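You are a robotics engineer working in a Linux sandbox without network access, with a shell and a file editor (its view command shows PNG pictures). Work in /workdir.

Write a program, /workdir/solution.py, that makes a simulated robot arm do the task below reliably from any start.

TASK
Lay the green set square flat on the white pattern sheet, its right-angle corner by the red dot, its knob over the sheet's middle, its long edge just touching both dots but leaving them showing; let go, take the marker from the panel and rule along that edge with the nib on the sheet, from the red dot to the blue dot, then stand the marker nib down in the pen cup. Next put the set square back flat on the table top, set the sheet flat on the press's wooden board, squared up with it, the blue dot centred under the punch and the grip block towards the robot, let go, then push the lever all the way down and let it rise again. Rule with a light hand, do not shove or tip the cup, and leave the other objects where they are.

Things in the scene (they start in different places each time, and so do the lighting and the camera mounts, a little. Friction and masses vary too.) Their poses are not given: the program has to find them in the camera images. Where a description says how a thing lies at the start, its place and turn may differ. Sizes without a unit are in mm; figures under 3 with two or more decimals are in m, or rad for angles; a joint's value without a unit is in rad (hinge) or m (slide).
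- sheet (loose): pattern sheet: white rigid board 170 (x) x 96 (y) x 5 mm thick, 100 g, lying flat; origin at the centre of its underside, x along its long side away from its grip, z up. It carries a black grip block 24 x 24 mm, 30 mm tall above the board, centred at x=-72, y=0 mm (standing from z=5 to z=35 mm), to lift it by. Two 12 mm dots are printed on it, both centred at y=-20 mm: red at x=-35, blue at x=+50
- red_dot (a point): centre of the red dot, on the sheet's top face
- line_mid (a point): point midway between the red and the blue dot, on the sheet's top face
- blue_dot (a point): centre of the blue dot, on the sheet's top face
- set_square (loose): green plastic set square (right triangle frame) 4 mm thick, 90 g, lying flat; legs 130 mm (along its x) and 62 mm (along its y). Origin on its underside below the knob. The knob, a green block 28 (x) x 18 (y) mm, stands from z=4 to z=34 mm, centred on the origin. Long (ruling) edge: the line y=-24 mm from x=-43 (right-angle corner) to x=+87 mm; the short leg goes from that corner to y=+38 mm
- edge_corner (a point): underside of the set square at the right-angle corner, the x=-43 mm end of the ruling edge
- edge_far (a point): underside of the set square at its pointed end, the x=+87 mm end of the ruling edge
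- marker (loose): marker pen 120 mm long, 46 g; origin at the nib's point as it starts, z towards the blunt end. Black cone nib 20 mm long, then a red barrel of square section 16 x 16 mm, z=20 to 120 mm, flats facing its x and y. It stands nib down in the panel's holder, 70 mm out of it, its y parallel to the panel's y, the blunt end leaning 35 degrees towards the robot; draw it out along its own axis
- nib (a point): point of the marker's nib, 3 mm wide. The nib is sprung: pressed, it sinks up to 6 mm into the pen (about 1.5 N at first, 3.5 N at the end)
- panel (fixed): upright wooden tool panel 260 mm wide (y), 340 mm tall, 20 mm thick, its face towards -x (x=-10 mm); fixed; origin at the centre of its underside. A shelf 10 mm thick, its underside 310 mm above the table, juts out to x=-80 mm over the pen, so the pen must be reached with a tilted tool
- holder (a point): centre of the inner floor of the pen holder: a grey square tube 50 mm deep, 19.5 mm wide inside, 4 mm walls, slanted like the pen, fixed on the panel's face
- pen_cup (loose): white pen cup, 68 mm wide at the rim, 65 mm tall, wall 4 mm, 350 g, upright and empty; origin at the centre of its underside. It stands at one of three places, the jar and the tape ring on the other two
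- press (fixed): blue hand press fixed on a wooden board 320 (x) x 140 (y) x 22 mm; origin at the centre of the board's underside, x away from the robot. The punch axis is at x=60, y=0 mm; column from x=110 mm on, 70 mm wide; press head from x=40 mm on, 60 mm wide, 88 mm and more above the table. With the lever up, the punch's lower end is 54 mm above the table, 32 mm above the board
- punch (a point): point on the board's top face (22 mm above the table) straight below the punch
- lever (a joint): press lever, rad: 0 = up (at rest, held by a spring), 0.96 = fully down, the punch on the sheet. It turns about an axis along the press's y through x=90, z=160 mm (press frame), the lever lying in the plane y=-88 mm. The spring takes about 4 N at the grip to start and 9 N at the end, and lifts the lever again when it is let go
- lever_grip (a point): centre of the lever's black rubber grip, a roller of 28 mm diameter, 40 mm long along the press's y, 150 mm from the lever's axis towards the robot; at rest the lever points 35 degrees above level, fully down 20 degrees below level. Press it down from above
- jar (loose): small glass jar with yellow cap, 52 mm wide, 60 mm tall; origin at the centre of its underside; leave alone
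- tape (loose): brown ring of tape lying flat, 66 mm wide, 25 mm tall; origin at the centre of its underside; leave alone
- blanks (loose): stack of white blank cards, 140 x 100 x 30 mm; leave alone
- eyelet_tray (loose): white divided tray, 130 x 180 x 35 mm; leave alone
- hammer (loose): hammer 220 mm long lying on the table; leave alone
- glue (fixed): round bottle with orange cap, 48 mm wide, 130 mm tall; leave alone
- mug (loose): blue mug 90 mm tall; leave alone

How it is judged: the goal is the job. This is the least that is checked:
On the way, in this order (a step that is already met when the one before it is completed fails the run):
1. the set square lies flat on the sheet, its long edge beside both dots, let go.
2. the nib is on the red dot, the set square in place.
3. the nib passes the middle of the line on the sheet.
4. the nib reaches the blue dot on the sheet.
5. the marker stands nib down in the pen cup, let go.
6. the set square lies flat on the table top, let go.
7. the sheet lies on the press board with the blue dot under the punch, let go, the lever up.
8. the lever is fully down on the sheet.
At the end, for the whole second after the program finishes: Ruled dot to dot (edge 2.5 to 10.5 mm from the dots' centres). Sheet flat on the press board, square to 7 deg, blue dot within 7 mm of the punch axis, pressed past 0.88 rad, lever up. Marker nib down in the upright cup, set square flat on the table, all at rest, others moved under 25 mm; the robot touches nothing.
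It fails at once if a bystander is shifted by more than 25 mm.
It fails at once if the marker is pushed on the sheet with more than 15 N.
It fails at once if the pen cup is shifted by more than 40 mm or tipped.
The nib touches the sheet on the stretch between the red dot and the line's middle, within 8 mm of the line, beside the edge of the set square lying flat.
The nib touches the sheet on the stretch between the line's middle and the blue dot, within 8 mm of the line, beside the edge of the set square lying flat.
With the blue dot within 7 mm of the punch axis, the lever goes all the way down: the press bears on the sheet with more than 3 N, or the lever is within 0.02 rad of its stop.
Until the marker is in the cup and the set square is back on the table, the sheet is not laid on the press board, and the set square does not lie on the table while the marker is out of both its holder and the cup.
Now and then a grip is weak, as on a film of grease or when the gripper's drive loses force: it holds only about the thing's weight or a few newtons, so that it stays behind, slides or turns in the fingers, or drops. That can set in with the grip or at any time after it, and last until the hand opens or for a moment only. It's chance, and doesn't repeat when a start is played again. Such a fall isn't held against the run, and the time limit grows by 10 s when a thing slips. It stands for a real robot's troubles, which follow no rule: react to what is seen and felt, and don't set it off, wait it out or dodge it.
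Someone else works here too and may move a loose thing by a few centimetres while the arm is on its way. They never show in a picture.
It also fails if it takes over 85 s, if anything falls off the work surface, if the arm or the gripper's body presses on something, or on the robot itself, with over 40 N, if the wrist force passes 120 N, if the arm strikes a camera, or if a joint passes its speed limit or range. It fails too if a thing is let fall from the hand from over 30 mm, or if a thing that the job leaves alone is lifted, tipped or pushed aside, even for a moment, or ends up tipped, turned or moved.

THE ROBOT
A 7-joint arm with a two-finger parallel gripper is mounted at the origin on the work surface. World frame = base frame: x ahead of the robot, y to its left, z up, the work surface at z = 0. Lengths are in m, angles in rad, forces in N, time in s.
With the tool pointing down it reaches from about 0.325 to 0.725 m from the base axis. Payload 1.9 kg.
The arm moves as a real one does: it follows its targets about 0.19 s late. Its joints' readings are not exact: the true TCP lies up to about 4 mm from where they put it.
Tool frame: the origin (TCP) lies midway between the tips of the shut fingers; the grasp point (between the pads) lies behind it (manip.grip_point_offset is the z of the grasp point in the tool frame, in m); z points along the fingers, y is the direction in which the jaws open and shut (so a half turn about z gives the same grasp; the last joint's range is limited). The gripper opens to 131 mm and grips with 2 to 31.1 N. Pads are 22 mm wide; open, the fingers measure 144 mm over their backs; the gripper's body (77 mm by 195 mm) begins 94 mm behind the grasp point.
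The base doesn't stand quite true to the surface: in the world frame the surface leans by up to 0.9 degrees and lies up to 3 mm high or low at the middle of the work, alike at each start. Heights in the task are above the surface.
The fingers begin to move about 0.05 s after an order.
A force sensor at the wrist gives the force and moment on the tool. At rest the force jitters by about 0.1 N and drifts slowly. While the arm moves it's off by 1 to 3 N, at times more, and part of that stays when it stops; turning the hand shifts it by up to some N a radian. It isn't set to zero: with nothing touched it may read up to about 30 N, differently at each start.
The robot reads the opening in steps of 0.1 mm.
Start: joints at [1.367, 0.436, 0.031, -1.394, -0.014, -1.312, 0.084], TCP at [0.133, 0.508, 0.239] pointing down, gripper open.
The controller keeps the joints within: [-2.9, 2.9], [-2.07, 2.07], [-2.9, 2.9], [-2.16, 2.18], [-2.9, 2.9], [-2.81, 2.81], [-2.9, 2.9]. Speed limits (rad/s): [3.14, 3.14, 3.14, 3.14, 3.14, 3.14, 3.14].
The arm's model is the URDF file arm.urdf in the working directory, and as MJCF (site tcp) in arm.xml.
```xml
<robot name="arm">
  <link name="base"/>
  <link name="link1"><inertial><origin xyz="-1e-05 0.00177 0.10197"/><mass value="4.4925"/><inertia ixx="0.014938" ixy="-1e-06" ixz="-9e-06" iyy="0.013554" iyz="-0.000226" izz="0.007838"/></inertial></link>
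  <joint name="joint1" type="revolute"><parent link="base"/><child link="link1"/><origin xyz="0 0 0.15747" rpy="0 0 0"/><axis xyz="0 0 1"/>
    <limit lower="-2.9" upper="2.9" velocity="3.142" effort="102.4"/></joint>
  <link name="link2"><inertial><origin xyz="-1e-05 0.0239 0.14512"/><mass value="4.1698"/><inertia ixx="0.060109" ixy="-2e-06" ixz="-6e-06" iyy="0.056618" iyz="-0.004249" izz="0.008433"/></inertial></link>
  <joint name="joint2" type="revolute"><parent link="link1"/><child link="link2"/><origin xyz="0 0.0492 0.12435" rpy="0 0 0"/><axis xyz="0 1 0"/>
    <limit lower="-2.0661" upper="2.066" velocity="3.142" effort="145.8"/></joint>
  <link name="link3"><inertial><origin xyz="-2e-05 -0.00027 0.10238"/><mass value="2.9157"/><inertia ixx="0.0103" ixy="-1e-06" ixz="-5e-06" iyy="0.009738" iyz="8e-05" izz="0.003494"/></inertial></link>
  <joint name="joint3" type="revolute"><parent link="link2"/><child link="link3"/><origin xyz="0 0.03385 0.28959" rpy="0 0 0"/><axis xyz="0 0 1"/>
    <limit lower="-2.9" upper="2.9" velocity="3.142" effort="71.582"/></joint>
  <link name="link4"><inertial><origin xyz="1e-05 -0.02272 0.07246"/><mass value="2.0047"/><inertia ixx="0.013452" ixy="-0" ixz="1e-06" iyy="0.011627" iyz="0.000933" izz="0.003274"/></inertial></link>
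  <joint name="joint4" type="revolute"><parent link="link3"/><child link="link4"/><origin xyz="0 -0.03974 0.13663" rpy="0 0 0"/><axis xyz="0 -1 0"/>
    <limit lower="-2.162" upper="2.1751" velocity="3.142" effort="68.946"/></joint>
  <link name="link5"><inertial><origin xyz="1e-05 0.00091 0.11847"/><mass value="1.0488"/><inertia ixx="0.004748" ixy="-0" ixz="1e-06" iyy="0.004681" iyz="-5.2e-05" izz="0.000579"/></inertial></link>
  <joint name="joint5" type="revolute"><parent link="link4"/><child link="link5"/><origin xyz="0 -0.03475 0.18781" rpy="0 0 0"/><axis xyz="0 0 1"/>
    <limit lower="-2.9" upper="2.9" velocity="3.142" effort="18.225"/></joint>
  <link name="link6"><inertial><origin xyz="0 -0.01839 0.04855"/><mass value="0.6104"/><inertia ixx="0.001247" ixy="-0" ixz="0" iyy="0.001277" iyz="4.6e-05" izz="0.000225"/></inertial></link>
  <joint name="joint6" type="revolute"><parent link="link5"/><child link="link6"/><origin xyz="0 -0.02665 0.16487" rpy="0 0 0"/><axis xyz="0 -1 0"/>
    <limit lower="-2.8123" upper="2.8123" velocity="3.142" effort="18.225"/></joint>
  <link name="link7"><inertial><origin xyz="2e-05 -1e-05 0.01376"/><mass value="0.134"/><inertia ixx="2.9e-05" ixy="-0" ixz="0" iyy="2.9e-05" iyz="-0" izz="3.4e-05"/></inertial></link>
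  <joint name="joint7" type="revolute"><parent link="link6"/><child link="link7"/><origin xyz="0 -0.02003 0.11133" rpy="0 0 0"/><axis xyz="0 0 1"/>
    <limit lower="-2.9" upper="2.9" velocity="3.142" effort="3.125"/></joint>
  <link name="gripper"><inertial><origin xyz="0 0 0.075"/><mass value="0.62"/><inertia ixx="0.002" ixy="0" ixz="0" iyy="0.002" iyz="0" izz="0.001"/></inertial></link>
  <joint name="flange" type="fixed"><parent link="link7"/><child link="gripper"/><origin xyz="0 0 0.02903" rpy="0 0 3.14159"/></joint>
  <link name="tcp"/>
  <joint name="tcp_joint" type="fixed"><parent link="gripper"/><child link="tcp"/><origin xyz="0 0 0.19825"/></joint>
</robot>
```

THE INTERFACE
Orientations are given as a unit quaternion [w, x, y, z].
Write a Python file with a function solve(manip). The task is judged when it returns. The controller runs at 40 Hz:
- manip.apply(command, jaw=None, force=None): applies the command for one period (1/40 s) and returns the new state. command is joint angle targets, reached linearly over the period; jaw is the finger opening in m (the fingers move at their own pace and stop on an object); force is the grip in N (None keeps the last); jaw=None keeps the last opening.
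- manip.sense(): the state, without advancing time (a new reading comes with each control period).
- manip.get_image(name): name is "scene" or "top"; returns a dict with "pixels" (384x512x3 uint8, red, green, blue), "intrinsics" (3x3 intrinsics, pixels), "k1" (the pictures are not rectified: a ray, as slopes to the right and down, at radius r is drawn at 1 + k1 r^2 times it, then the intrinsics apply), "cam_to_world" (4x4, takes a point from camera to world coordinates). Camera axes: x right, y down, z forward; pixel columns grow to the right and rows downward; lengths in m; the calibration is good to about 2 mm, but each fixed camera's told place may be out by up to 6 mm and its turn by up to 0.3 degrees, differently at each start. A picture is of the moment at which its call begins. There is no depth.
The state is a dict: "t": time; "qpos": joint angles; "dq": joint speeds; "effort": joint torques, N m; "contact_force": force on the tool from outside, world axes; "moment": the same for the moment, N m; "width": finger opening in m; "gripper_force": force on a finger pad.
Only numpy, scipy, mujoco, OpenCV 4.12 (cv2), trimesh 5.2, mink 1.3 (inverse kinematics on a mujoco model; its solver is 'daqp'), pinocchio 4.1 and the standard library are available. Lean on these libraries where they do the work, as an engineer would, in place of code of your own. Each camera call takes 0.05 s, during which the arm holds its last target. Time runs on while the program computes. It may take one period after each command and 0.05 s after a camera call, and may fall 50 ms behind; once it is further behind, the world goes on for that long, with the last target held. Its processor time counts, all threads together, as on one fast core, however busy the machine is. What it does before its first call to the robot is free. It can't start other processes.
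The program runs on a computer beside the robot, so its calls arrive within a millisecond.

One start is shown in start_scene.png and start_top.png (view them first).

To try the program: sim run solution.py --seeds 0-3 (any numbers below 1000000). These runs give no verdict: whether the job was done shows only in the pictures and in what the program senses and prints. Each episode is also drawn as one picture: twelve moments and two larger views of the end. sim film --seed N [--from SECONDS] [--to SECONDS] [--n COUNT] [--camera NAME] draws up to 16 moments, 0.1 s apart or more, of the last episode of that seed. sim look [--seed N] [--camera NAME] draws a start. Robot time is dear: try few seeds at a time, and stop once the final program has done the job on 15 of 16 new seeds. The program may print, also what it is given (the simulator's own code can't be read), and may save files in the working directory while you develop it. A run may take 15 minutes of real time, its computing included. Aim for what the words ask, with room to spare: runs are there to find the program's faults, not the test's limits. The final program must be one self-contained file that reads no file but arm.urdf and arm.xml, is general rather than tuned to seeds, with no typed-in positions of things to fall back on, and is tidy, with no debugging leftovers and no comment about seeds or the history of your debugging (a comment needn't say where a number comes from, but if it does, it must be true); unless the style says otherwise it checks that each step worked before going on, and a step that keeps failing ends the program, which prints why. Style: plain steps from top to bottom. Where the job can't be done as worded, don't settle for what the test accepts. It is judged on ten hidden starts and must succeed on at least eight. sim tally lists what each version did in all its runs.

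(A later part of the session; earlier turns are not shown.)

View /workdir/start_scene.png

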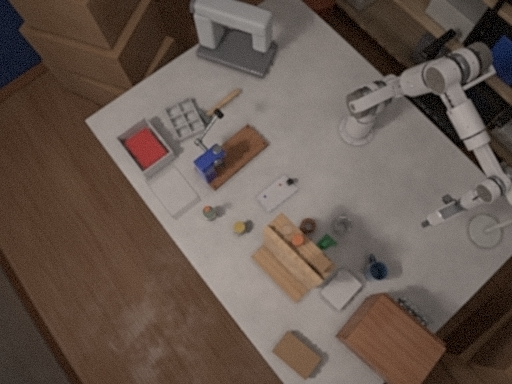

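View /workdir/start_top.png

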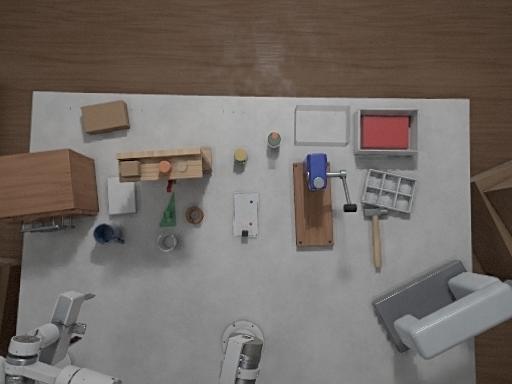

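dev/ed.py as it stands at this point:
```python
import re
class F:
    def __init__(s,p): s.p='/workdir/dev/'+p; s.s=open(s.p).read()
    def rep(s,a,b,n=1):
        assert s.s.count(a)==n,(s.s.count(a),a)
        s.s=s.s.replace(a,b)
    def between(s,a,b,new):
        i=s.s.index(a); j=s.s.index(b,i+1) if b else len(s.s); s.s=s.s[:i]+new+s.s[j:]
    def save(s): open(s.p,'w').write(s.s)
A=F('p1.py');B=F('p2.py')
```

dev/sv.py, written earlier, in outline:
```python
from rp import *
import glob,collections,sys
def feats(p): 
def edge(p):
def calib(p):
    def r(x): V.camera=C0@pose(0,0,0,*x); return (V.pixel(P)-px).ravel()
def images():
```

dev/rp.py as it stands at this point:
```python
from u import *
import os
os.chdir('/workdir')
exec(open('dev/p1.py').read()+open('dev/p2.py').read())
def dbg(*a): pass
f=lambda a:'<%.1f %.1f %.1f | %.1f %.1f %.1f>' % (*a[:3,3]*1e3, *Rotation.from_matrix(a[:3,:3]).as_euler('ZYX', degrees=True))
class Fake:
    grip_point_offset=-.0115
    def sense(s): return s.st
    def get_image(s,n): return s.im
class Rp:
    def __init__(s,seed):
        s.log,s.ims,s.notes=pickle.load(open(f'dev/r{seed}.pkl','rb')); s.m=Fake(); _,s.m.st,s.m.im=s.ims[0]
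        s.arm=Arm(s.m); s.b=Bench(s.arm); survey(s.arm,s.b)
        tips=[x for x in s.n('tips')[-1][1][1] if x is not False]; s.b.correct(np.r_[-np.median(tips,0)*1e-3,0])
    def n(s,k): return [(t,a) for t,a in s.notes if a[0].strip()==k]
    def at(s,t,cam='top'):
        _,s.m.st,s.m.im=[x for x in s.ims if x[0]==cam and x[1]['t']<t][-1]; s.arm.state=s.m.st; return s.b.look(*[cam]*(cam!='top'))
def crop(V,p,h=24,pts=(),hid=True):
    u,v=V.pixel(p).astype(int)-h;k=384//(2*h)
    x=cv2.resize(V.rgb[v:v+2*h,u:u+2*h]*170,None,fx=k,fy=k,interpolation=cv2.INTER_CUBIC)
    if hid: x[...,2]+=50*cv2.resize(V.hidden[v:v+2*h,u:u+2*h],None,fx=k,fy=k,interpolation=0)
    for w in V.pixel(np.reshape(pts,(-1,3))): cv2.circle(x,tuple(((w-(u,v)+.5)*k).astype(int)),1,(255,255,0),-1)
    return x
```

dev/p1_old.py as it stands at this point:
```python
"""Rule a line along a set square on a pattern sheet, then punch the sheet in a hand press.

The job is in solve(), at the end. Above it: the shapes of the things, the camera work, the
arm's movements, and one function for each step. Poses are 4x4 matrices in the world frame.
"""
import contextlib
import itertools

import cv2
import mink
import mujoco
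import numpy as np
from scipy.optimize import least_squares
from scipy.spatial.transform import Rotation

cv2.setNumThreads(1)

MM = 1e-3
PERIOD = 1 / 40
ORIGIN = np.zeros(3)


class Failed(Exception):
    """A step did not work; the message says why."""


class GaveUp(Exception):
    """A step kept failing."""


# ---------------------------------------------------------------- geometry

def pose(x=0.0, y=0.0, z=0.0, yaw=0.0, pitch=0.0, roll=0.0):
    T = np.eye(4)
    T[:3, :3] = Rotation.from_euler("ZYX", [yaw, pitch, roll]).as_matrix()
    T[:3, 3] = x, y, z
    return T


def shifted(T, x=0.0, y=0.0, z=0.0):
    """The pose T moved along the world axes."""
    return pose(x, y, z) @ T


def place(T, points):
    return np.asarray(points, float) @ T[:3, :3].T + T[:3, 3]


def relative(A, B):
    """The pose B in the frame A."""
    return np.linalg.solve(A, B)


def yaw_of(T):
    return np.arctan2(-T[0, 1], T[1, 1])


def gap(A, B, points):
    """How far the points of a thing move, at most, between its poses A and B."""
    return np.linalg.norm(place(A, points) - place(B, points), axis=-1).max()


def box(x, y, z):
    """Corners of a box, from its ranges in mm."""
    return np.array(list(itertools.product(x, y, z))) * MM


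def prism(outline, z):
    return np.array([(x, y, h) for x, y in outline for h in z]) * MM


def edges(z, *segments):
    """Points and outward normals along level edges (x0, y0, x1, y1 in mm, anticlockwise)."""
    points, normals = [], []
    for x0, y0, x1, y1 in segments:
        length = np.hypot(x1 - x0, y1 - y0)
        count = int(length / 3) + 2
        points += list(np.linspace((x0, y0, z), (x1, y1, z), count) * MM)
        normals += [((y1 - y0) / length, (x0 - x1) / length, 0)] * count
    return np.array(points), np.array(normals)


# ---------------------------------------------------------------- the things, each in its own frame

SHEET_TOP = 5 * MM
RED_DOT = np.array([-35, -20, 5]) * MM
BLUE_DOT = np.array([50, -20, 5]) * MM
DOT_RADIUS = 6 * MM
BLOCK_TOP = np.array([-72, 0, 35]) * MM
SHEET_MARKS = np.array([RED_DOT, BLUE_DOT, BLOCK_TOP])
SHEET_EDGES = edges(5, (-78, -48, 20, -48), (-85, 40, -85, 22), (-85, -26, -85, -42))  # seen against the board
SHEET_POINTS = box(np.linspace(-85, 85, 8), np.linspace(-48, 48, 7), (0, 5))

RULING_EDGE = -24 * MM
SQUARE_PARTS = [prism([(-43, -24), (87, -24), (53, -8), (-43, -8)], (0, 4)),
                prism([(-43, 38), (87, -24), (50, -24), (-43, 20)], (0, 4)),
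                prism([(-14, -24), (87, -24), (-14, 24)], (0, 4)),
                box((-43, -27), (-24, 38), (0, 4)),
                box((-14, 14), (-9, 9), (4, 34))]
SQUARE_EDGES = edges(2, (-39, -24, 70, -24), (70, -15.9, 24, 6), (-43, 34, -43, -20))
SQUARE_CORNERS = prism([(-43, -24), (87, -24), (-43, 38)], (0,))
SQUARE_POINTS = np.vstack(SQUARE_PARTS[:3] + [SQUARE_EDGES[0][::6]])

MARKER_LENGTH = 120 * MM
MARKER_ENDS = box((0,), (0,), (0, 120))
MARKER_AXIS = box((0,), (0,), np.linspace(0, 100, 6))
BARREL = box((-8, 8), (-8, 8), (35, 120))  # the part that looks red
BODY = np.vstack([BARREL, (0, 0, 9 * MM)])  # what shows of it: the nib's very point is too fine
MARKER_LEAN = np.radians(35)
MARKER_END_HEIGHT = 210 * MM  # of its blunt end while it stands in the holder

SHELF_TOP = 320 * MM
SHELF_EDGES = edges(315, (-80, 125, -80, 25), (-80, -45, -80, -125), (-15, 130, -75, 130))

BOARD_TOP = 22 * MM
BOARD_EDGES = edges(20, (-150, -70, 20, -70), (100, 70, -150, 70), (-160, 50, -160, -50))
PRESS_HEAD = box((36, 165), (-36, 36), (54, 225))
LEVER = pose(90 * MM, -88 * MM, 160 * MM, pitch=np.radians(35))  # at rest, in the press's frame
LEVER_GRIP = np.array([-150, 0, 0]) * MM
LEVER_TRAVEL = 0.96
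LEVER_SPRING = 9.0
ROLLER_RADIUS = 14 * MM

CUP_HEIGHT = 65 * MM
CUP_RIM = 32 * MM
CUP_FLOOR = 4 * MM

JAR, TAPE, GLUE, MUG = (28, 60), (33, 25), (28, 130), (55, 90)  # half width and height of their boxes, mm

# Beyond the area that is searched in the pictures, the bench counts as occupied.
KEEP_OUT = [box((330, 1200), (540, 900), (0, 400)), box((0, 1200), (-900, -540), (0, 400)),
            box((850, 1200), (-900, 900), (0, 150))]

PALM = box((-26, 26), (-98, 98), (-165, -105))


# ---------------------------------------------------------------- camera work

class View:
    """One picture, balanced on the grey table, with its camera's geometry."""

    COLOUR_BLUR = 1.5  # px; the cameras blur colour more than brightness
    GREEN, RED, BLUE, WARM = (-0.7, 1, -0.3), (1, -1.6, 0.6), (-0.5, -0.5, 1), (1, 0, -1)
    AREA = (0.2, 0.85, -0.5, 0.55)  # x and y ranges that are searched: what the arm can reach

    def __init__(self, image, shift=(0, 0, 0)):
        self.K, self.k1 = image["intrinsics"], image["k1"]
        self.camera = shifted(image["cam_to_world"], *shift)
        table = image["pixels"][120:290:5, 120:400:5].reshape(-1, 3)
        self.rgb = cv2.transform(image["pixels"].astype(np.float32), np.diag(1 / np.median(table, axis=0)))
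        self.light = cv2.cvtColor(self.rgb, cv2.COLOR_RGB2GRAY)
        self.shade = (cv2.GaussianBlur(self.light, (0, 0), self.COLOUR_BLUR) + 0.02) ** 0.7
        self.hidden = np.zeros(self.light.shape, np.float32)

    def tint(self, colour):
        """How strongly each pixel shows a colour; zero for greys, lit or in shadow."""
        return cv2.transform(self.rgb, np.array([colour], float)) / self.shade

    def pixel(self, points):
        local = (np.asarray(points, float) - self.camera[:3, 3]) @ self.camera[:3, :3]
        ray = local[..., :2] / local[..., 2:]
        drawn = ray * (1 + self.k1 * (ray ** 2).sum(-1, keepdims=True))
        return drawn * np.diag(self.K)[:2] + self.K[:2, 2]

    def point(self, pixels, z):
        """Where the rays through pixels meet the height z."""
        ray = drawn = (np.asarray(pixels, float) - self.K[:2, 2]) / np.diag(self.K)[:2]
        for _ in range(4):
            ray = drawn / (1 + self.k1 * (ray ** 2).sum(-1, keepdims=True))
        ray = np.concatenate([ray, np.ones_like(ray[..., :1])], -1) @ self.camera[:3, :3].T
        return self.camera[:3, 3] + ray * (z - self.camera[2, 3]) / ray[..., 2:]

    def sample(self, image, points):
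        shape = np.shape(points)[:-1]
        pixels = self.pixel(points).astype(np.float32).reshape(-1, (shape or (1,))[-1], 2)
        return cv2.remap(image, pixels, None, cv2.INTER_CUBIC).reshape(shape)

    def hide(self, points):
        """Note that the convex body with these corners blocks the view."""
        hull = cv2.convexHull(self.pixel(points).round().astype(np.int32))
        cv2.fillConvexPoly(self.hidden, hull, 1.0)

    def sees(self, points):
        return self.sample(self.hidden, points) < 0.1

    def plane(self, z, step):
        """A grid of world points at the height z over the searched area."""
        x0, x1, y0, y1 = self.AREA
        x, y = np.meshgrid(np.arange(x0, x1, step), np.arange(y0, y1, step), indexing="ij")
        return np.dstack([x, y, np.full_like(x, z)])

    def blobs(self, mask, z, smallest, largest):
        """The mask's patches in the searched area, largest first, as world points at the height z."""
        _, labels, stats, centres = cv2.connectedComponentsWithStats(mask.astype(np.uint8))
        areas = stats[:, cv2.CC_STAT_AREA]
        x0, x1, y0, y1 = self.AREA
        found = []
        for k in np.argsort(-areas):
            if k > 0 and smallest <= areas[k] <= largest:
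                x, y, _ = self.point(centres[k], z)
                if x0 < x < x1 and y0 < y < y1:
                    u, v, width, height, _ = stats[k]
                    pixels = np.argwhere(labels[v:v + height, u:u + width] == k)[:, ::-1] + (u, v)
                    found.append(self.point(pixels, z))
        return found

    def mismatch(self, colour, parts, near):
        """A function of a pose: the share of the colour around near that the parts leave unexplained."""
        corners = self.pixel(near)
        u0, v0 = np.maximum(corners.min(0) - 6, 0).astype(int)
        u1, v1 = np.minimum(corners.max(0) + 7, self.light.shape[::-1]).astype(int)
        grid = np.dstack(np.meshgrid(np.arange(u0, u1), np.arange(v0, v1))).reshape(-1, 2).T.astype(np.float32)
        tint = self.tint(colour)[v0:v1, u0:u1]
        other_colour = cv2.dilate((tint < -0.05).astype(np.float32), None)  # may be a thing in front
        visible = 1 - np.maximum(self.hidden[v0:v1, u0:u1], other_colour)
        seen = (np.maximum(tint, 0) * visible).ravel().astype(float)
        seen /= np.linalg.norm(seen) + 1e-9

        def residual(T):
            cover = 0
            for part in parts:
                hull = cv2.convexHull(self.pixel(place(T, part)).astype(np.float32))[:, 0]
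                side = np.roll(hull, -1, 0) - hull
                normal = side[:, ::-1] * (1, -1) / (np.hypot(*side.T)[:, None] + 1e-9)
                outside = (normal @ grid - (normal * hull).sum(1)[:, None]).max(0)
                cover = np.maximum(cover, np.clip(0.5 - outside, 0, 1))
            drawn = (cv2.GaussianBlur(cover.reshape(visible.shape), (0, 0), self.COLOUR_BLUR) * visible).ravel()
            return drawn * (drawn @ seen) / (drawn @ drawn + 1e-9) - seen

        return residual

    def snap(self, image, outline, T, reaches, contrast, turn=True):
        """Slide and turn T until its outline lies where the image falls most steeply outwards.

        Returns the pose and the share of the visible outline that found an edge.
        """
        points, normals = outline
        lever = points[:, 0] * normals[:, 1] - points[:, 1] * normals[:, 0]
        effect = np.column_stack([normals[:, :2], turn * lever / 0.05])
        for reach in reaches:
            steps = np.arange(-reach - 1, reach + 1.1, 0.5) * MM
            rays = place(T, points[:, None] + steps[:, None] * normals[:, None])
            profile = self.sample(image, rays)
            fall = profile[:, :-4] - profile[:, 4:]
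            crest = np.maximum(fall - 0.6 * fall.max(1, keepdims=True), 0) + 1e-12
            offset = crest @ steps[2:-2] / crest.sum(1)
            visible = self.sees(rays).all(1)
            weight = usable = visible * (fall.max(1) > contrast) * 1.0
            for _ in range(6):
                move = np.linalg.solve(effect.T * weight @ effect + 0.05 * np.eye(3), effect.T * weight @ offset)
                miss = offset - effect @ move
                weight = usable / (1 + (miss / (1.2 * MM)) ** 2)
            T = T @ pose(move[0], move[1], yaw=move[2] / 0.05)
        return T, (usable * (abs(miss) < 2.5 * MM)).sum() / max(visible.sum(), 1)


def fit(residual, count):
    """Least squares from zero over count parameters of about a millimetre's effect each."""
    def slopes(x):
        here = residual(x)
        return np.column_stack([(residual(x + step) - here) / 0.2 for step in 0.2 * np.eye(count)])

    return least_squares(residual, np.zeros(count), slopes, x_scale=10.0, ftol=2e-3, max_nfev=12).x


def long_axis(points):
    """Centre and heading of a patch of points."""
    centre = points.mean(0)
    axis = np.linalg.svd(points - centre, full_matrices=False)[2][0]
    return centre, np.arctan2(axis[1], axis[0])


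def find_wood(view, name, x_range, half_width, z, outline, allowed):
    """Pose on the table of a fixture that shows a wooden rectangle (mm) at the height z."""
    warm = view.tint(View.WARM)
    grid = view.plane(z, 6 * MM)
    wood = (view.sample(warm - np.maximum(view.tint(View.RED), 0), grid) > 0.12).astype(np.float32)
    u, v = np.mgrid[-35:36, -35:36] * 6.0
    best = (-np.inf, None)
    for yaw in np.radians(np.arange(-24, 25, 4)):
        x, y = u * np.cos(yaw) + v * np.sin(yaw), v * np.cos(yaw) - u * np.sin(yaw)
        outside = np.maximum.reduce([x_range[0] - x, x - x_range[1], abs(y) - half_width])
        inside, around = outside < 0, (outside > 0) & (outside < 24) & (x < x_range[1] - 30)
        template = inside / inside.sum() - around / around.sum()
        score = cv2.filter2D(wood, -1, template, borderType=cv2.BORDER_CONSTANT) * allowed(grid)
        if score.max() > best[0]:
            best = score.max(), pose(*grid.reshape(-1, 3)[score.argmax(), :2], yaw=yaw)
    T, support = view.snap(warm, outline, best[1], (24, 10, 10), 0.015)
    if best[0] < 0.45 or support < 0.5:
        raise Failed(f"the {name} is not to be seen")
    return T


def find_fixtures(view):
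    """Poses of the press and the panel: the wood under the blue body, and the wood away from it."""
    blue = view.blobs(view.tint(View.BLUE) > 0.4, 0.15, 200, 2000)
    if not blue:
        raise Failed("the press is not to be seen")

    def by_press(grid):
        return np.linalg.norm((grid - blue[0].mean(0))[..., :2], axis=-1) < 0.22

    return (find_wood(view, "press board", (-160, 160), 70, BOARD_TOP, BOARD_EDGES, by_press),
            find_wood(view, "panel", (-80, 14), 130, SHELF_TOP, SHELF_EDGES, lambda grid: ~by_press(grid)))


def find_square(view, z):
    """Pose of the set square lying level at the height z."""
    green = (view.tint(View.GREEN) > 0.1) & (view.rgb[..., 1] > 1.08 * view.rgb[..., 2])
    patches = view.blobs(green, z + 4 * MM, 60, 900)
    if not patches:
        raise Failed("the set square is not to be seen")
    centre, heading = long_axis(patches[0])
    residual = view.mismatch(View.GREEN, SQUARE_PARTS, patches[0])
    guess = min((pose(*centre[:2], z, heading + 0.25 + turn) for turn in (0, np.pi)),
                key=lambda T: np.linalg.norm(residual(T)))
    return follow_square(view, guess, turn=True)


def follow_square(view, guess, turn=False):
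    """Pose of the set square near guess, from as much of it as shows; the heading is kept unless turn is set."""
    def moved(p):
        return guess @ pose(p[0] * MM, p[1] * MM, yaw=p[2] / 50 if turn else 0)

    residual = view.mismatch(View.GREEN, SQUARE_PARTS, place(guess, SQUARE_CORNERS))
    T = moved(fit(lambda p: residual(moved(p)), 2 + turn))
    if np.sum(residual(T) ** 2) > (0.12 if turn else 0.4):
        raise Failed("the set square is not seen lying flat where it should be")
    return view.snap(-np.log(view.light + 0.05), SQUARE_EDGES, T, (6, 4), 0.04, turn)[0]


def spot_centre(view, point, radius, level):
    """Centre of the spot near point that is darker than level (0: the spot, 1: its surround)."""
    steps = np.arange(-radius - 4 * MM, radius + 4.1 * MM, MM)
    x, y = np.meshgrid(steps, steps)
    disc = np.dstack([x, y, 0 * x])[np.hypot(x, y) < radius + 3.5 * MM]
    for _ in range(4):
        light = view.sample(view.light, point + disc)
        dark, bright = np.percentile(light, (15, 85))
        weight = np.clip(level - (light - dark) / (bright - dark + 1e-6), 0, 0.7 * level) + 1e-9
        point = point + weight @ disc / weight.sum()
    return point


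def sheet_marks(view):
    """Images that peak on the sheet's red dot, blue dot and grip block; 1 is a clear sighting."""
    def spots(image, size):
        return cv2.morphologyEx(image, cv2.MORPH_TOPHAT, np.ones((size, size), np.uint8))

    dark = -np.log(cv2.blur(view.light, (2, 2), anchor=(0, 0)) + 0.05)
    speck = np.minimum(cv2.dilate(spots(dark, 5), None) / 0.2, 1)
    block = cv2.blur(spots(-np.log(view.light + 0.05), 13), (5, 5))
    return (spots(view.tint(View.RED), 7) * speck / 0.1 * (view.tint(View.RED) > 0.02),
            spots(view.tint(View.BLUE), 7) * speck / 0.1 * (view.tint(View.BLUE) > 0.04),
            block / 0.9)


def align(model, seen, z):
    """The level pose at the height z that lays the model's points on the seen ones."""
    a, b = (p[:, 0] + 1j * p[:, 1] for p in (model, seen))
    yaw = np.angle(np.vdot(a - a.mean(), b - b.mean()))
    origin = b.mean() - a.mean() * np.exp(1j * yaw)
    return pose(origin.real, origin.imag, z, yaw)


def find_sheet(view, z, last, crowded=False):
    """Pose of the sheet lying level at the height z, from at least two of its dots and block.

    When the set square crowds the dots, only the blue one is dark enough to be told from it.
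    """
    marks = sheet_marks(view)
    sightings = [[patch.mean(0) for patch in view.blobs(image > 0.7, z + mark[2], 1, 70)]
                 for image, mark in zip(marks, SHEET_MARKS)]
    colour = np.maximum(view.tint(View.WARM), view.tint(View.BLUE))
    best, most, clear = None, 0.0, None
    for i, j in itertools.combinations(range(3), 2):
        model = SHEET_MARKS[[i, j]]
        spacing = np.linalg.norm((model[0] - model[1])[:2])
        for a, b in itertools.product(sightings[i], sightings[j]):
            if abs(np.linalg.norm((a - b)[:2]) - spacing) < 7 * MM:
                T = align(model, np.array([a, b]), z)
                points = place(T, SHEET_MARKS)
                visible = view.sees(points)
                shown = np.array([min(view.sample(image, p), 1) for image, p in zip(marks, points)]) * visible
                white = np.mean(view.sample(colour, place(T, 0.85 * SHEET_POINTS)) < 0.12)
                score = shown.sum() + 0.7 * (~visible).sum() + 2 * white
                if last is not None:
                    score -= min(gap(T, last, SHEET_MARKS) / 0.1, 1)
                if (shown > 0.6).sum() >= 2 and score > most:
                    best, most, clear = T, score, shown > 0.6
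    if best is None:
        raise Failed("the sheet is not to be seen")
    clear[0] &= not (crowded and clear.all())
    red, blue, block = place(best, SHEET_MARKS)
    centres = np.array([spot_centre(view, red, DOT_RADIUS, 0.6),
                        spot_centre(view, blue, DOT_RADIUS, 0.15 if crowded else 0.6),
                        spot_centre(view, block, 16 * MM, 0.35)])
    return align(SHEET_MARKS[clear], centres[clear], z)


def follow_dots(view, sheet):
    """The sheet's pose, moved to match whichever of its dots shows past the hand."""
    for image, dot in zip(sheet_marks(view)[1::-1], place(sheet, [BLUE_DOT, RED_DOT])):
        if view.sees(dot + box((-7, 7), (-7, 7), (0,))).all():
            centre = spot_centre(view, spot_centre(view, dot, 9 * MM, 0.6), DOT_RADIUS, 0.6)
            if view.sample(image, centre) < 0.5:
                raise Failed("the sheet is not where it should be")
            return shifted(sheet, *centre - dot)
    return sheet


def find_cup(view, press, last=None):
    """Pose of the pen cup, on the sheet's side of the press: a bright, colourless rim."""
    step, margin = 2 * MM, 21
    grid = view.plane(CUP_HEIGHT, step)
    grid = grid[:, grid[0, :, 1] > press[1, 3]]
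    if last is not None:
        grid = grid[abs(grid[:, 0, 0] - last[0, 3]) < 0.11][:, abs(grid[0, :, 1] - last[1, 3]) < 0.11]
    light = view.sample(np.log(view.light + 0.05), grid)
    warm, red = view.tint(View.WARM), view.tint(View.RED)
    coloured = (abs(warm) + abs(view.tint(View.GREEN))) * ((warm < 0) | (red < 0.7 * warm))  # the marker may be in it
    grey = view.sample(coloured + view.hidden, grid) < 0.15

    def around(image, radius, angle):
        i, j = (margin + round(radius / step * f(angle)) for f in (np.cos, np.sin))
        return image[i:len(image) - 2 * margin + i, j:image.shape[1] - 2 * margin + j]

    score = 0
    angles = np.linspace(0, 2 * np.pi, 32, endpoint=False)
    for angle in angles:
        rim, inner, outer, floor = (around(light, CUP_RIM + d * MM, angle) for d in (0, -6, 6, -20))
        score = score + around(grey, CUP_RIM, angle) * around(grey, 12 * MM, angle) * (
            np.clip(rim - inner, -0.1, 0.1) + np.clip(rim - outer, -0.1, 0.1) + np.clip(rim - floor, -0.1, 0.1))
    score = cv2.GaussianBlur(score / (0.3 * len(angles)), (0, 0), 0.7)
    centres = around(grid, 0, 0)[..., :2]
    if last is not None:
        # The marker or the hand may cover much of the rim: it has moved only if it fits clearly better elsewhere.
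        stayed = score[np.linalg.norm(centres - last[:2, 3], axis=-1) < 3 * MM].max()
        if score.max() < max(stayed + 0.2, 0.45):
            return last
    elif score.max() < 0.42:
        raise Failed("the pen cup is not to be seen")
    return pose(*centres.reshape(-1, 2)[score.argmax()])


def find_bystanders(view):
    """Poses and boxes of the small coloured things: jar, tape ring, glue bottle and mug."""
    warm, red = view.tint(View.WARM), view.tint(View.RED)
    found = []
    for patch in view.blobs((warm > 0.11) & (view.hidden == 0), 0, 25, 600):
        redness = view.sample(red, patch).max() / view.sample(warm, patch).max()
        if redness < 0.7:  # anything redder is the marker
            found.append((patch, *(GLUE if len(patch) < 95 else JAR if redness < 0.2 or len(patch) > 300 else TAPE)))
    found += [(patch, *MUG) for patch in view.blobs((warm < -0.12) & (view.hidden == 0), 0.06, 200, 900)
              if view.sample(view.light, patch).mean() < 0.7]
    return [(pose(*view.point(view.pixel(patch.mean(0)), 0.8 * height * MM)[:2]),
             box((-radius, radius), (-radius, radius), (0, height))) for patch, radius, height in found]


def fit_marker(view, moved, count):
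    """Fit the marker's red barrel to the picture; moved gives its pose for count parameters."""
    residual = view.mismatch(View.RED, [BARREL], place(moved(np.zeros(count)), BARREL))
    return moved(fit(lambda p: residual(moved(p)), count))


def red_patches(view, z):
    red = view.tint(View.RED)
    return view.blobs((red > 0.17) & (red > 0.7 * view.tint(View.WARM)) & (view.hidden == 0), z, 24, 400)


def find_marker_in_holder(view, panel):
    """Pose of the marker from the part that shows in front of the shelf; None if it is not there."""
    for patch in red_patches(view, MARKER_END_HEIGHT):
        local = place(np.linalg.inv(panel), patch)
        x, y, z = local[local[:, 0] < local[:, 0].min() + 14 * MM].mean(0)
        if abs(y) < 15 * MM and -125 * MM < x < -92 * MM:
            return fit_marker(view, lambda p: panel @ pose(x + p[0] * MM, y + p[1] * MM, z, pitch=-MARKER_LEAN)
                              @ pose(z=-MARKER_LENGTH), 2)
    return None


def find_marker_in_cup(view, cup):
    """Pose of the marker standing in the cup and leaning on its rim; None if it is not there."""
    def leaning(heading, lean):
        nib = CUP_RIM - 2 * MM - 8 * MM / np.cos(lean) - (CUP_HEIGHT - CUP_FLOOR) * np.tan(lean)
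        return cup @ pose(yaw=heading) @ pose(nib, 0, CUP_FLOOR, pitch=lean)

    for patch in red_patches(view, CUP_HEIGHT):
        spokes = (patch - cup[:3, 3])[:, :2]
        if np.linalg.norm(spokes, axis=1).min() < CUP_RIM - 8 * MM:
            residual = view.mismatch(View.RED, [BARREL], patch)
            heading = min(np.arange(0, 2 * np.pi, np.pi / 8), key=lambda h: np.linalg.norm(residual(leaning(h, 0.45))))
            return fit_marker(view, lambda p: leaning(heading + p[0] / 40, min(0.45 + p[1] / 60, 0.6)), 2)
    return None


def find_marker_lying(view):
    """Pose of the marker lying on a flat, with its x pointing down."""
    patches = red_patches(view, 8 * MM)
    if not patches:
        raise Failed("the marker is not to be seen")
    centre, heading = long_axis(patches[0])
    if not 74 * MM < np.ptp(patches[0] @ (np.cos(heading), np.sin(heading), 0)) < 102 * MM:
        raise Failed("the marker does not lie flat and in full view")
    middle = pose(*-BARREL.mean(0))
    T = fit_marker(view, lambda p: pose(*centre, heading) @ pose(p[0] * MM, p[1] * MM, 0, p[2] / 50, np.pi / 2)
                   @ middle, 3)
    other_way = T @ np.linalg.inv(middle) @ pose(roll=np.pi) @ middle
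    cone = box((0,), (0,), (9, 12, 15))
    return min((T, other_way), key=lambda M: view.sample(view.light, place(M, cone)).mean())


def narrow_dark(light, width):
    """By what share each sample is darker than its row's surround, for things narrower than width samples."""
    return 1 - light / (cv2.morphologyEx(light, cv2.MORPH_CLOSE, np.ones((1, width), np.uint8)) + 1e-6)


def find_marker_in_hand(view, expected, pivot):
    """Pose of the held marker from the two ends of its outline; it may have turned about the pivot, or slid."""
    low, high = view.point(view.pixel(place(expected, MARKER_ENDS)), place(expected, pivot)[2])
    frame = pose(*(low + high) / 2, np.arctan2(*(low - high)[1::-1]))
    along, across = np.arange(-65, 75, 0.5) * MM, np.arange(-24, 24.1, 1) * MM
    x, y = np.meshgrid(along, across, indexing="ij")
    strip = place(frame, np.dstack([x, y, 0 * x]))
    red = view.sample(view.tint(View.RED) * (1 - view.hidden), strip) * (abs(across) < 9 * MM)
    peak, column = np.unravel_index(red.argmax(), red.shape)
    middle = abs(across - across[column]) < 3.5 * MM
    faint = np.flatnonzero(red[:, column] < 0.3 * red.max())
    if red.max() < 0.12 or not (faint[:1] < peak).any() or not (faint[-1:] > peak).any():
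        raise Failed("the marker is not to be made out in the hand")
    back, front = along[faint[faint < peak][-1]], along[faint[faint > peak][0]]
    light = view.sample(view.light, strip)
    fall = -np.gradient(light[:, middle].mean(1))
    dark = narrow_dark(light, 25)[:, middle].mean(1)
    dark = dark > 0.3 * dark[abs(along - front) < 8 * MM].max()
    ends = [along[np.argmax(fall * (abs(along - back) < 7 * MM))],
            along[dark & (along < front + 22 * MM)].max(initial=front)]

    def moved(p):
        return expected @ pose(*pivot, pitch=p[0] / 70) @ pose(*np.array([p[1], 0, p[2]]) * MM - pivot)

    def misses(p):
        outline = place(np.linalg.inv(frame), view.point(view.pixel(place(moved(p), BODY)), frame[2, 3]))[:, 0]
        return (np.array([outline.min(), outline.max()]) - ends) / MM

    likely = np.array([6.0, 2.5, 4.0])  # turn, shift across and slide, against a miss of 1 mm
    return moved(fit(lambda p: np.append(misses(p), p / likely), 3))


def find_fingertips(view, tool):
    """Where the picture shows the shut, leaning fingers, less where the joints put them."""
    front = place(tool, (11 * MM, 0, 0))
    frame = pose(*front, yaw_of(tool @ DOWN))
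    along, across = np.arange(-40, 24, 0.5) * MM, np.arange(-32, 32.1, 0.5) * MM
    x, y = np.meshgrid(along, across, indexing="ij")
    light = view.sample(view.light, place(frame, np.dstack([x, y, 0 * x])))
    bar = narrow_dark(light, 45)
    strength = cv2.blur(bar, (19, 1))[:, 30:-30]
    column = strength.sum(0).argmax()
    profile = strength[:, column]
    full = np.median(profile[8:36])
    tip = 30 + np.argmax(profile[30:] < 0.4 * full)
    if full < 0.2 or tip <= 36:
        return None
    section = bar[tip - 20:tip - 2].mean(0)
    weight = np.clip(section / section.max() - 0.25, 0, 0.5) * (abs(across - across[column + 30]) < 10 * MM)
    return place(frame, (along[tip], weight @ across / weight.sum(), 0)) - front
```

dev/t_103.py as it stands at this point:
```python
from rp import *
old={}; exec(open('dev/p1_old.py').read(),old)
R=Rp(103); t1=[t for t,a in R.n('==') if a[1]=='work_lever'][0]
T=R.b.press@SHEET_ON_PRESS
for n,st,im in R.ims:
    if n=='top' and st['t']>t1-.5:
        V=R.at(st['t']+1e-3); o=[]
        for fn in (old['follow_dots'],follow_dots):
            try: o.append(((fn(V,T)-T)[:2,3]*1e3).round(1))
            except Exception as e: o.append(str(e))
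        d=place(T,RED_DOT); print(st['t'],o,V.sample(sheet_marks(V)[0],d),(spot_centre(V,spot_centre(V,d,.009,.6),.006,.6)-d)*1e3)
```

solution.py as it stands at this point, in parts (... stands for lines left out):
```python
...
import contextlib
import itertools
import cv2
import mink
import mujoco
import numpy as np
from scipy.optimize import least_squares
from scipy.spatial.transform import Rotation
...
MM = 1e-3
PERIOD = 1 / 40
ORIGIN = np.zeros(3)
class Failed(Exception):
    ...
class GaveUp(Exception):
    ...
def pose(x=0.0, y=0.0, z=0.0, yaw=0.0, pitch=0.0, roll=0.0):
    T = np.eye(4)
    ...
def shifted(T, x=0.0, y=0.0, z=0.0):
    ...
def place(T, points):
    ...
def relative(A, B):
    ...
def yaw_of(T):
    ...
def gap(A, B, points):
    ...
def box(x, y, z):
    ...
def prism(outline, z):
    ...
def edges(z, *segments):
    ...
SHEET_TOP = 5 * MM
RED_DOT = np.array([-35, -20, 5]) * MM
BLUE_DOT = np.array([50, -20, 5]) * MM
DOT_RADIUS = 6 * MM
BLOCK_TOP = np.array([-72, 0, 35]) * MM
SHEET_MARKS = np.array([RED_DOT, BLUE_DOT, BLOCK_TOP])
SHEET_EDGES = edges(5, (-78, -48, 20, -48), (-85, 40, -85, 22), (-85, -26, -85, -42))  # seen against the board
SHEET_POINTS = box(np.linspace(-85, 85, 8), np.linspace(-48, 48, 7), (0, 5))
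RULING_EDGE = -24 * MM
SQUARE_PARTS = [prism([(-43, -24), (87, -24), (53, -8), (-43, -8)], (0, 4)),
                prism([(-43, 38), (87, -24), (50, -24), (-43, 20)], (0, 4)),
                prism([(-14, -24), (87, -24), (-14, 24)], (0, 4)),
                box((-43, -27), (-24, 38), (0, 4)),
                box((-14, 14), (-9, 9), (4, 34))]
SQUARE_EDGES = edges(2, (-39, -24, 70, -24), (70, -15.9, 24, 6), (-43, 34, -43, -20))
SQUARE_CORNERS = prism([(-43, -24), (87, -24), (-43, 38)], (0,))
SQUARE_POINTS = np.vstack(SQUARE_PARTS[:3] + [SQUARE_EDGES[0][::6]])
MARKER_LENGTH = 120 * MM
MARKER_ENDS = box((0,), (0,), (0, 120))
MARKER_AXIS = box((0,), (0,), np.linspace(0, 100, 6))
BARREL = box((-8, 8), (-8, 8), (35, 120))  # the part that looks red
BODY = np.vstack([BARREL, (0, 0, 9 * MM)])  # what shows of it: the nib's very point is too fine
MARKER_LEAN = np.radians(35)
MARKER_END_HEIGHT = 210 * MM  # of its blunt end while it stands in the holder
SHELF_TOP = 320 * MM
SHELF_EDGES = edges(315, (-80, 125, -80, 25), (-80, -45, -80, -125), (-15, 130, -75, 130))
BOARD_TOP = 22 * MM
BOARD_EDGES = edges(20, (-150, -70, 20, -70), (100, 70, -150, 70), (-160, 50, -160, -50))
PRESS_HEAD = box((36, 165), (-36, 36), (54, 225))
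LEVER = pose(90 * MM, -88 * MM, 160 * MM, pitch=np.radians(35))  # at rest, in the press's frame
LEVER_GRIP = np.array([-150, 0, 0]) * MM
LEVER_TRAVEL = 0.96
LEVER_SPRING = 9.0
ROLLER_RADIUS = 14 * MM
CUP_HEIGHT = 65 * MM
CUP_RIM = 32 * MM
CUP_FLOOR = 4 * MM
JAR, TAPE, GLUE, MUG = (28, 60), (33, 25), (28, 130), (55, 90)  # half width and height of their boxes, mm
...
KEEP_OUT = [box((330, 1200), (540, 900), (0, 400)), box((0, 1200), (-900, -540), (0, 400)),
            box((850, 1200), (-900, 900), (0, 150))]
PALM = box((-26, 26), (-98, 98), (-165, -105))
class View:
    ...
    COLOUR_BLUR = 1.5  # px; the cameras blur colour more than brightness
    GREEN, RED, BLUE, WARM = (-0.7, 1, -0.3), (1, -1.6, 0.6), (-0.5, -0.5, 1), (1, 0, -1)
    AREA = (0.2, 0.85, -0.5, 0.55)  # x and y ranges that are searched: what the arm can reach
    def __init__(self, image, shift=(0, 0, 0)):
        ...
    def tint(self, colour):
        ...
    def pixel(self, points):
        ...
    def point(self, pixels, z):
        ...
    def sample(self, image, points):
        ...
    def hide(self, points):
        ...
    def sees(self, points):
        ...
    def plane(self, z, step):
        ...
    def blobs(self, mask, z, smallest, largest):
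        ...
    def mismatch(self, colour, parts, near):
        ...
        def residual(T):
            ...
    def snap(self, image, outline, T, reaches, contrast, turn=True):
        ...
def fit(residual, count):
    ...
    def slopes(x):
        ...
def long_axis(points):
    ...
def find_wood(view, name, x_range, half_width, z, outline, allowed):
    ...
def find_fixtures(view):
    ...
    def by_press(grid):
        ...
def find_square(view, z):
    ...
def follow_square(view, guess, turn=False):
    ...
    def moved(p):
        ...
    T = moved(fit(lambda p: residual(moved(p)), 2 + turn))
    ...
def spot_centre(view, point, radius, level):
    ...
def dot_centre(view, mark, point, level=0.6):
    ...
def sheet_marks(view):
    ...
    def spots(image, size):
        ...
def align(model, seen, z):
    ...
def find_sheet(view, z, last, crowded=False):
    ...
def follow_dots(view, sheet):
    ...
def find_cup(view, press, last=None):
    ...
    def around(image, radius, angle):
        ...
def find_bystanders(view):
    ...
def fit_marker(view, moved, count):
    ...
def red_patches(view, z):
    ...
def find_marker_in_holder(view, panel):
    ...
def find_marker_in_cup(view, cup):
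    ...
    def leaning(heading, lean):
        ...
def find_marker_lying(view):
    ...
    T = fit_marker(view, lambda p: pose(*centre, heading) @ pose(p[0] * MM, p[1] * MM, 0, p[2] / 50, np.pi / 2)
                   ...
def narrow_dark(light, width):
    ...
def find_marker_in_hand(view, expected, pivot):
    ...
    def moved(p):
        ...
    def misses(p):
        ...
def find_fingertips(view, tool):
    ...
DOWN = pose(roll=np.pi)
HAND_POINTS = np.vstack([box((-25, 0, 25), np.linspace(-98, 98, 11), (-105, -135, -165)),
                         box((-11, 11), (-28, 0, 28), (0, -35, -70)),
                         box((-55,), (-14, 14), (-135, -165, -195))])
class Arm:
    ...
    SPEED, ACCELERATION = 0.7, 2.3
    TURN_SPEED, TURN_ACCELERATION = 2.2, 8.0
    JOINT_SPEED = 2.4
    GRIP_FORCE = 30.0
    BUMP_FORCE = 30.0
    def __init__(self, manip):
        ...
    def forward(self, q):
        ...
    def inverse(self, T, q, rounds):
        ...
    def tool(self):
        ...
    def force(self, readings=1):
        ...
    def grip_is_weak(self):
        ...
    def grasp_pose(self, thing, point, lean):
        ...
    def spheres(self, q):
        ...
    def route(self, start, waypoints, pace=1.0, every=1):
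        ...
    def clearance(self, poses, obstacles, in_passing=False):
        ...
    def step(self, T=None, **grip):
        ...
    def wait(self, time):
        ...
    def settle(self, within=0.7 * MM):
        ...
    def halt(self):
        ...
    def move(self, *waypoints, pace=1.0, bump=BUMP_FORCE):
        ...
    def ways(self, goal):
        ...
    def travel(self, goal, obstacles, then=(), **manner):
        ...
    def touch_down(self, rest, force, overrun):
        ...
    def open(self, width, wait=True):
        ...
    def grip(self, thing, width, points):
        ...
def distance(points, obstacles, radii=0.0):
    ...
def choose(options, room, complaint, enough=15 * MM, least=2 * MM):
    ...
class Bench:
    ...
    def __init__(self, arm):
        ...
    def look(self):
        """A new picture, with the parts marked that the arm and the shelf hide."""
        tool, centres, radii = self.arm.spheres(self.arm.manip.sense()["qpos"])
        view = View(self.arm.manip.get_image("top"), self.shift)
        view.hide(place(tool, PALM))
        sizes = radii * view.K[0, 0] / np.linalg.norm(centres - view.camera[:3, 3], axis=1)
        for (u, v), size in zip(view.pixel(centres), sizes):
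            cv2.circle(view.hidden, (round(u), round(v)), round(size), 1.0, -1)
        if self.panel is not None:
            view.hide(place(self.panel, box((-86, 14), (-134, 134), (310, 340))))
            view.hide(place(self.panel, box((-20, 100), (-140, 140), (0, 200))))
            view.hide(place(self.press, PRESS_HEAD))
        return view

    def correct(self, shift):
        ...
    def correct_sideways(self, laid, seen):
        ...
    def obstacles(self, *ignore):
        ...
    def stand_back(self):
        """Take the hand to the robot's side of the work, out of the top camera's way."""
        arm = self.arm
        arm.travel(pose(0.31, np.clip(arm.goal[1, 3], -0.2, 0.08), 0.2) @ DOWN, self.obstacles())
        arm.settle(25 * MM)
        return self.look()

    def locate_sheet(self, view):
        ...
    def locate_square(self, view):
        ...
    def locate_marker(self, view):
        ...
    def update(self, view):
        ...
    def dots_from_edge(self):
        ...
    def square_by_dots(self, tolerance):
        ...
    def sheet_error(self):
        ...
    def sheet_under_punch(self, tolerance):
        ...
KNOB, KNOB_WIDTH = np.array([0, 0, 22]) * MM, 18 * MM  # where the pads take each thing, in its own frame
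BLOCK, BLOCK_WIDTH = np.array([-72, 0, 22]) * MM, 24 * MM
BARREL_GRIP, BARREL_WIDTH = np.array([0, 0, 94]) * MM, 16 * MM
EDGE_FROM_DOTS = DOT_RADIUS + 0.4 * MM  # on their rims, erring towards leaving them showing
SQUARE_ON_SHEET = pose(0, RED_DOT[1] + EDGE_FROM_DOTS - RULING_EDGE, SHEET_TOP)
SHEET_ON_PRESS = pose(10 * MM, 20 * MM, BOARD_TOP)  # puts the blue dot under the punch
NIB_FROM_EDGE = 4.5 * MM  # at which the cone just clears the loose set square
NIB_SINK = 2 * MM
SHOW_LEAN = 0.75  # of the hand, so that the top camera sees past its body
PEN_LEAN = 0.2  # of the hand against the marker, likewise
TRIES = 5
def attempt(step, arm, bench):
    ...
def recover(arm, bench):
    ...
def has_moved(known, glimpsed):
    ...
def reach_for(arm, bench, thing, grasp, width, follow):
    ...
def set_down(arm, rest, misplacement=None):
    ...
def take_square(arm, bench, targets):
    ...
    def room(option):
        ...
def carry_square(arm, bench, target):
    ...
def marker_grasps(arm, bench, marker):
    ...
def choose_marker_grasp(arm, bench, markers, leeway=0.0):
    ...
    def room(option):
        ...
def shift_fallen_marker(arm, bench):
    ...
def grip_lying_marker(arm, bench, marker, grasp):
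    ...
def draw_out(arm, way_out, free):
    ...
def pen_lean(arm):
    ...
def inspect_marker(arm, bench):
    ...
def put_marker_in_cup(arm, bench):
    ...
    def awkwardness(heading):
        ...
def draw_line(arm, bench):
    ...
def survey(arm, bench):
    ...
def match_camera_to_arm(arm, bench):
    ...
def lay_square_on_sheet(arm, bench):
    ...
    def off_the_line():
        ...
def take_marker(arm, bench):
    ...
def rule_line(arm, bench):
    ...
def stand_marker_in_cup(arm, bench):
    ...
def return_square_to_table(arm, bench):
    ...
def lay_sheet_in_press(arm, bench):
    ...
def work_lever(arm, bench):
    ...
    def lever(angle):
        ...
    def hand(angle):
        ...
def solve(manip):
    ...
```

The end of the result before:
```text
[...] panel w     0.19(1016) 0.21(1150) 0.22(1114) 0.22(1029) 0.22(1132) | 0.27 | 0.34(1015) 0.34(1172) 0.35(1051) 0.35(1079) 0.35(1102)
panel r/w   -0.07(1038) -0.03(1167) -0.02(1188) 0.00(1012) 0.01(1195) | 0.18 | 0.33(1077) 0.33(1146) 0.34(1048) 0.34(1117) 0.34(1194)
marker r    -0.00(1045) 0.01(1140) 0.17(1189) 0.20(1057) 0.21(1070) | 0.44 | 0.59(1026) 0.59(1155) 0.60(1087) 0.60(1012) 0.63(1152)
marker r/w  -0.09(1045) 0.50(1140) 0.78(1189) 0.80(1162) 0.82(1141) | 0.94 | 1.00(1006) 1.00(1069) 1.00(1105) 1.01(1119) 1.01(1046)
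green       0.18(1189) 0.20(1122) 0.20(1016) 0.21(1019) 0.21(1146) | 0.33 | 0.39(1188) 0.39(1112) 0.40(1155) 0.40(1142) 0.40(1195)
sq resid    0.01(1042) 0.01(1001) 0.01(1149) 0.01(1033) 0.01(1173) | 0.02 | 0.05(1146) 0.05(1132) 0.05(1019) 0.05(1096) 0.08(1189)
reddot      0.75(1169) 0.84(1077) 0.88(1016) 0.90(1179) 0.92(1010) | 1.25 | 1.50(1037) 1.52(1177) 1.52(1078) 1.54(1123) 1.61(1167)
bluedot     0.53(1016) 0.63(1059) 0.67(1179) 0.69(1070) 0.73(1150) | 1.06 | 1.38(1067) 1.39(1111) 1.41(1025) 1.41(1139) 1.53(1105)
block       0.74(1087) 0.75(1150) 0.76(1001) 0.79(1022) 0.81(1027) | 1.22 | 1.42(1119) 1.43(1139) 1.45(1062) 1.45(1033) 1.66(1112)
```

```bash
cd /workdir/dev; cp p1.py p1_old.py; cp p2.py p2_old.py; python3 - <<'E'
from ed import *
A.rep('(-80, -45, -80, -125), (-15, 130, -75, 130))','(-80, -45, -80, -125))')
A.rep('SHELF_TOP = 320 * MM\n','SHELF_TOP = 320 * MM\nSHELF = box((-86, 14), (-134, 134), (310, 340))\n')
A.rep('''    wood = (view.sample(warm - np.maximum(view.tint(View.RED), 0), grid) > 0.12).astype(np.float32)
''','''    wood = (view.sample(warm * (view.tint(View.RED) < 0.8 * warm), grid) > 0.1).astype(np.float32)
''')
A.rep('''    if best[0] < 0.45 or support < 0.5:''','''    dbg('   wood', name, best[0], support)
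    if best[0] < 0.4 or support < 0.5:''')
A.rep('''    blue = view.blobs(view.tint(View.BLUE) > 0.4, 0.15, 200, 2000)
''','''    tint = cv2.blur(view.tint(View.BLUE), (5, 5))
    blue = view.blobs(tint > max(0.6 * view.sample(tint, view.plane(0.15, 10 * MM)).max(), 0.12), 0.15, 150, 2000)
''')
A.between('''    return (find_wood(view, "press board"''','def find_square(','''    press = find_wood(view, "press board", (-160, 160), 70, BOARD_TOP, BOARD_EDGES, by_press)
    panel = find_wood(view, "panel", (-80, 14), 130, SHELF_TOP, SHELF_EDGES, lambda grid: ~by_press(grid))
    view.hide(place(panel, SHELF))
    marker = find_marker_in_holder(view, panel, leeway=50 * MM)
    if marker is None:
        raise Failed("the marker is not to be seen in its holder")
    # The panel's ends may merge with other wood in the picture, but the marker stands at its middle.
    return press, panel @ pose(y=relative(panel, marker)[1, 3])


''')
A.rep('def find_marker_in_holder(view, panel):','def find_marker_in_holder(view, panel, leeway=15 * MM):')
A.rep('abs(y) < 15 * MM and -125','abs(y) < leeway and -125')
A.rep('def red_patches(view, z):','def red_patches(view, z, level=0.1):')
A.rep('(red > 0.17) & (red > 0.7 * view.tint(View.WARM)) & (view.hidden == 0), z, 24, 400)','(red > level) & (red > 0.7 * view.tint(View.WARM)) & (view.hidden == 0), z, 18, 500)')
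A.rep('red_patches(view, 8 * MM)','red_patches(view, 8 * MM, 0.17)')
A.rep('if red.max() < 0.12 or','if red.max() < 0.08 or')
A.rep('if view.sample(image, centre) < 0.5:','if view.sample(image, centre) < FAINT:')
A.rep('view.blobs(image > 0.7, z + mark[2], 1, 70)]\n','view.blobs(peaks(image), z + mark[2], 1, 70)]\n')
A.rep('''    marks = sheet_marks(view)
    sightings''','''    def peaks(image):
        return image > np.maximum(0.65 * cv2.dilate(image, np.ones((7, 7), np.uint8)), 1.2 * FAINT)

    marks = sheet_marks(view)
    sightings''')
A.rep('(shown > 0.6).sum() >= 2','(shown > FAINT).sum() >= 2')
A.rep('T, score, shown > 0.6','T, score, shown > FAINT')
A.rep('''def fit(residual, count):''','''FAINT = 0.33  # the least that counts as a sighting in the images of sheet_marks


def fit(residual, count):''')
A.rep('''    elif score.max() < 0.42:''','''    elif dbg('   cupscore', score.max(), score[np.linalg.norm(centres - centres.reshape(-1, 2)[score.argmax()], axis=-1) > .03].max()) or score.max() < 0.0:''')
B.rep('place(self.panel, box((-86, 14), (-134, 134), (310, 340)))','place(self.panel, SHELF)')
B.rep('''        arm.travel(pose(0.31, np.clip(arm.goal[1, 3], -0.2, 0.08), 0.2) @ DOWN, self.obstacles())
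''','''        x, y = 0.31, np.clip(arm.goal[1, 3], -0.2, 0.08)
        if np.hypot(*arm.goal[:2, 3] - (x, y)) < 1 * MM:
            y = -0.2 if y > -0.06 else 0.08  # for a second look, cast the arm's shadow elsewhere
        arm.travel(pose(x, y, 0.2) @ DOWN, self.obstacles())
''')
A.save();B.save()
E
cat > sv2.py <<'E'
from sv import *
import rp,time
old={'dbg':lambda *a:None}; exec(open('dev/p1_old.py').read()+open('dev/p2_old.py').read(),old)
I=images(); I.update({i:d for i,d in enumerate(D)}); S=collections.defaultdict(list)
for s,im in I.items():
    def a(k,v): S[k].append((float(v),s))
    def d(k,*v):
        if 'wood' in k: a(v[0]+' score',v[1]); a(v[0]+' supp',v[2])
        if 'cupscore' in k: a('cup',v[0]); a('cup2',v[1]); a('cupgap',v[0]-v[1])
    rp.dbg=d; t=time.process_time(); b,r=run(im); a('time',time.process_time()-t)
    if r!='ok': print(s,r); continue
    a('marker x',relative(b.panel,b.marker@pose(z=.12))[0,3]*1e3); a('nby',len(b.bystanders))
    V=View(im); c=V.blobs(V.tint(V.BLUE)>.25,.2,200,2000)[0].mean(0); a('blue x',place(np.linalg.inv(b.press),c)[0]*1e3)
    a('lever',V.sample(V.light,place(b.press@LEVER,LEVER_GRIP)))
    o=old['Bench'](arm)
    try: old['survey'](arm,o)
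    except old['Failed']: continue
    for k in ('press','panel','sheet','square','cup','marker'): a('d '+k,gap(getattr(o,k),getattr(b,k),box((-50,50),(0,),(0,)))*1e3)
for k,v in S.items():
    v.sort(); print('%-11s'%k,' '.join('%.2f(%d)'%x for x in v[:5]),'| %.2f |'%v[len(v)//2][0],' '.join('%.2f(%d)'%x for x in v[-5:]))
E
python3 sv2.py
```

```text
1045 the marker is not to be seen in its holder
1081 the marker is not to be seen in its holder
press board score 0.56(1081) 0.63(1171) 0.64(1177) 0.64(1036) 0.65(1124) | 0.69 | 0.73(1129) 0.73(1146) 0.73(1168) 0.74(1151) 0.75(1019)
press board supp 0.62(1081) 0.65(1016) 0.80(7) 0.81(1139) 0.81(1046) | 1.00 | 1.00(1192) 1.00(1194) 1.00(1196) 1.00(1197) 1.00(1198)
panel score 0.77(211) 0.78(1140) 0.79(1045) 0.80(1028) 0.80(1165) | 0.85 | 0.89(1126) 0.89(1025) 0.90(1144) 0.90(1016) 0.90(1123)
panel supp  0.51(1045) 0.70(211) 0.70(1094) 0.73(1054) 0.75(1167) | 0.95 | 1.00(1180) 1.00(1182) 1.00(1185) 1.00(1189) 1.00(1193)
cup         0.40(1021) 0.44(1192) 0.49(1020) 0.52(1066) 0.53(1031) | 0.78 | 0.91(1038) 0.91(1168) 0.94(1019) 0.95(1087) 0.96(1189)
cup2        0.38(1018) 0.39(1108) 0.39(2) 0.39(1090) 0.39(1122) | 0.44 | 0.51(1104) 0.51(1172) 0.52(3) 0.52(1095) 0.57(1123)
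cupgap      0.00(1021) 0.00(1192) 0.02(1095) 0.03(1020) 0.08(1031) | 0.34 | 0.48(1173) 0.49(1017) 0.49(1133) 0.49(1019) 0.51(1189)
time        0.09(1045) 0.09(1081) 0.15(1009) 0.16(1010) 0.16(1139) | 0.18 | 0.21(1059) 0.21(1062) 0.21(1060) 0.21(1014) 0.21(1090)
marker x    -106.77(1140) -106.12(1194) -106.07(1010) -105.57(1116) -105.29(10) | -101.95 | -97.35(1123) -97.18(1162) -97.16(1147) -96.77(1050) -96.09(1007)
nby         3.00(0) 3.00(1005) 3.00(1016) 3.00(1020) 3.00(1035) | 5.00 | 5.00(1188) 5.00(1189) 5.00(1190) 5.00(1192) 5.00(1196)
blue x      101.09(1128) 102.18(5) 102.32(1071) 102.89(1074) 102.97(1084) | 108.66 | 116.28(1146) 116.97(1019) 117.78(1053) 118.73(1031) 143.79(1016)
lever       0.16(1068) 0.17(1067) 0.18(1174) 0.19(1107) 0.19(1152) | 0.29 | 0.49(1163) 0.52(1190) 0.54(1001) 0.55(1184) 0.99(1016)
d press     0.00(0) 0.00(1) 0.00(3) 0.00(6) 0.00(1012) | 0.01 | 53.46(1028) 66.78(1029) 78.31(1098) 83.56(1041) 88.75(1163)
d panel     0.06(1063) 0.06(1111) 0.08(8) 0.08(1040) 0.08(1144) | 1.58 | 4.36(1019) 4.76(1036) 5.00(1097) 5.79(1177) 6.39(1152)
d sheet     0.00(4) 0.00(1011) 0.00(1018) 0.00(1108) 0.00(1117) | 0.00 | 0.02(1026) 0.02(1044) 0.03(1085) 0.03(1012) 0.03(1121)
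d square    0.00(0) 0.00(1) 0.00(2) 0.00(3) 0.00(4) | 0.00 | 0.01(1001) 0.01(1168) 0.01(1083) 0.02(1047) 0.03(1157)
d cup       0.00(0) 0.00(1) 0.00(2) 0.00(3) 0.00(4) | 0.00 | 0.00(1194) 0.00(1195) 0.00(1196) 0.00(1197) 0.00(1198)
d marker    0.00(1139) 0.01(1145) 0.01(1126) 0.01(1101) 0.01(1050) | 0.07 | 0.40(3) 0.53(1094) 0.92(1029) 0.98(1122) 1.07(1028)
```

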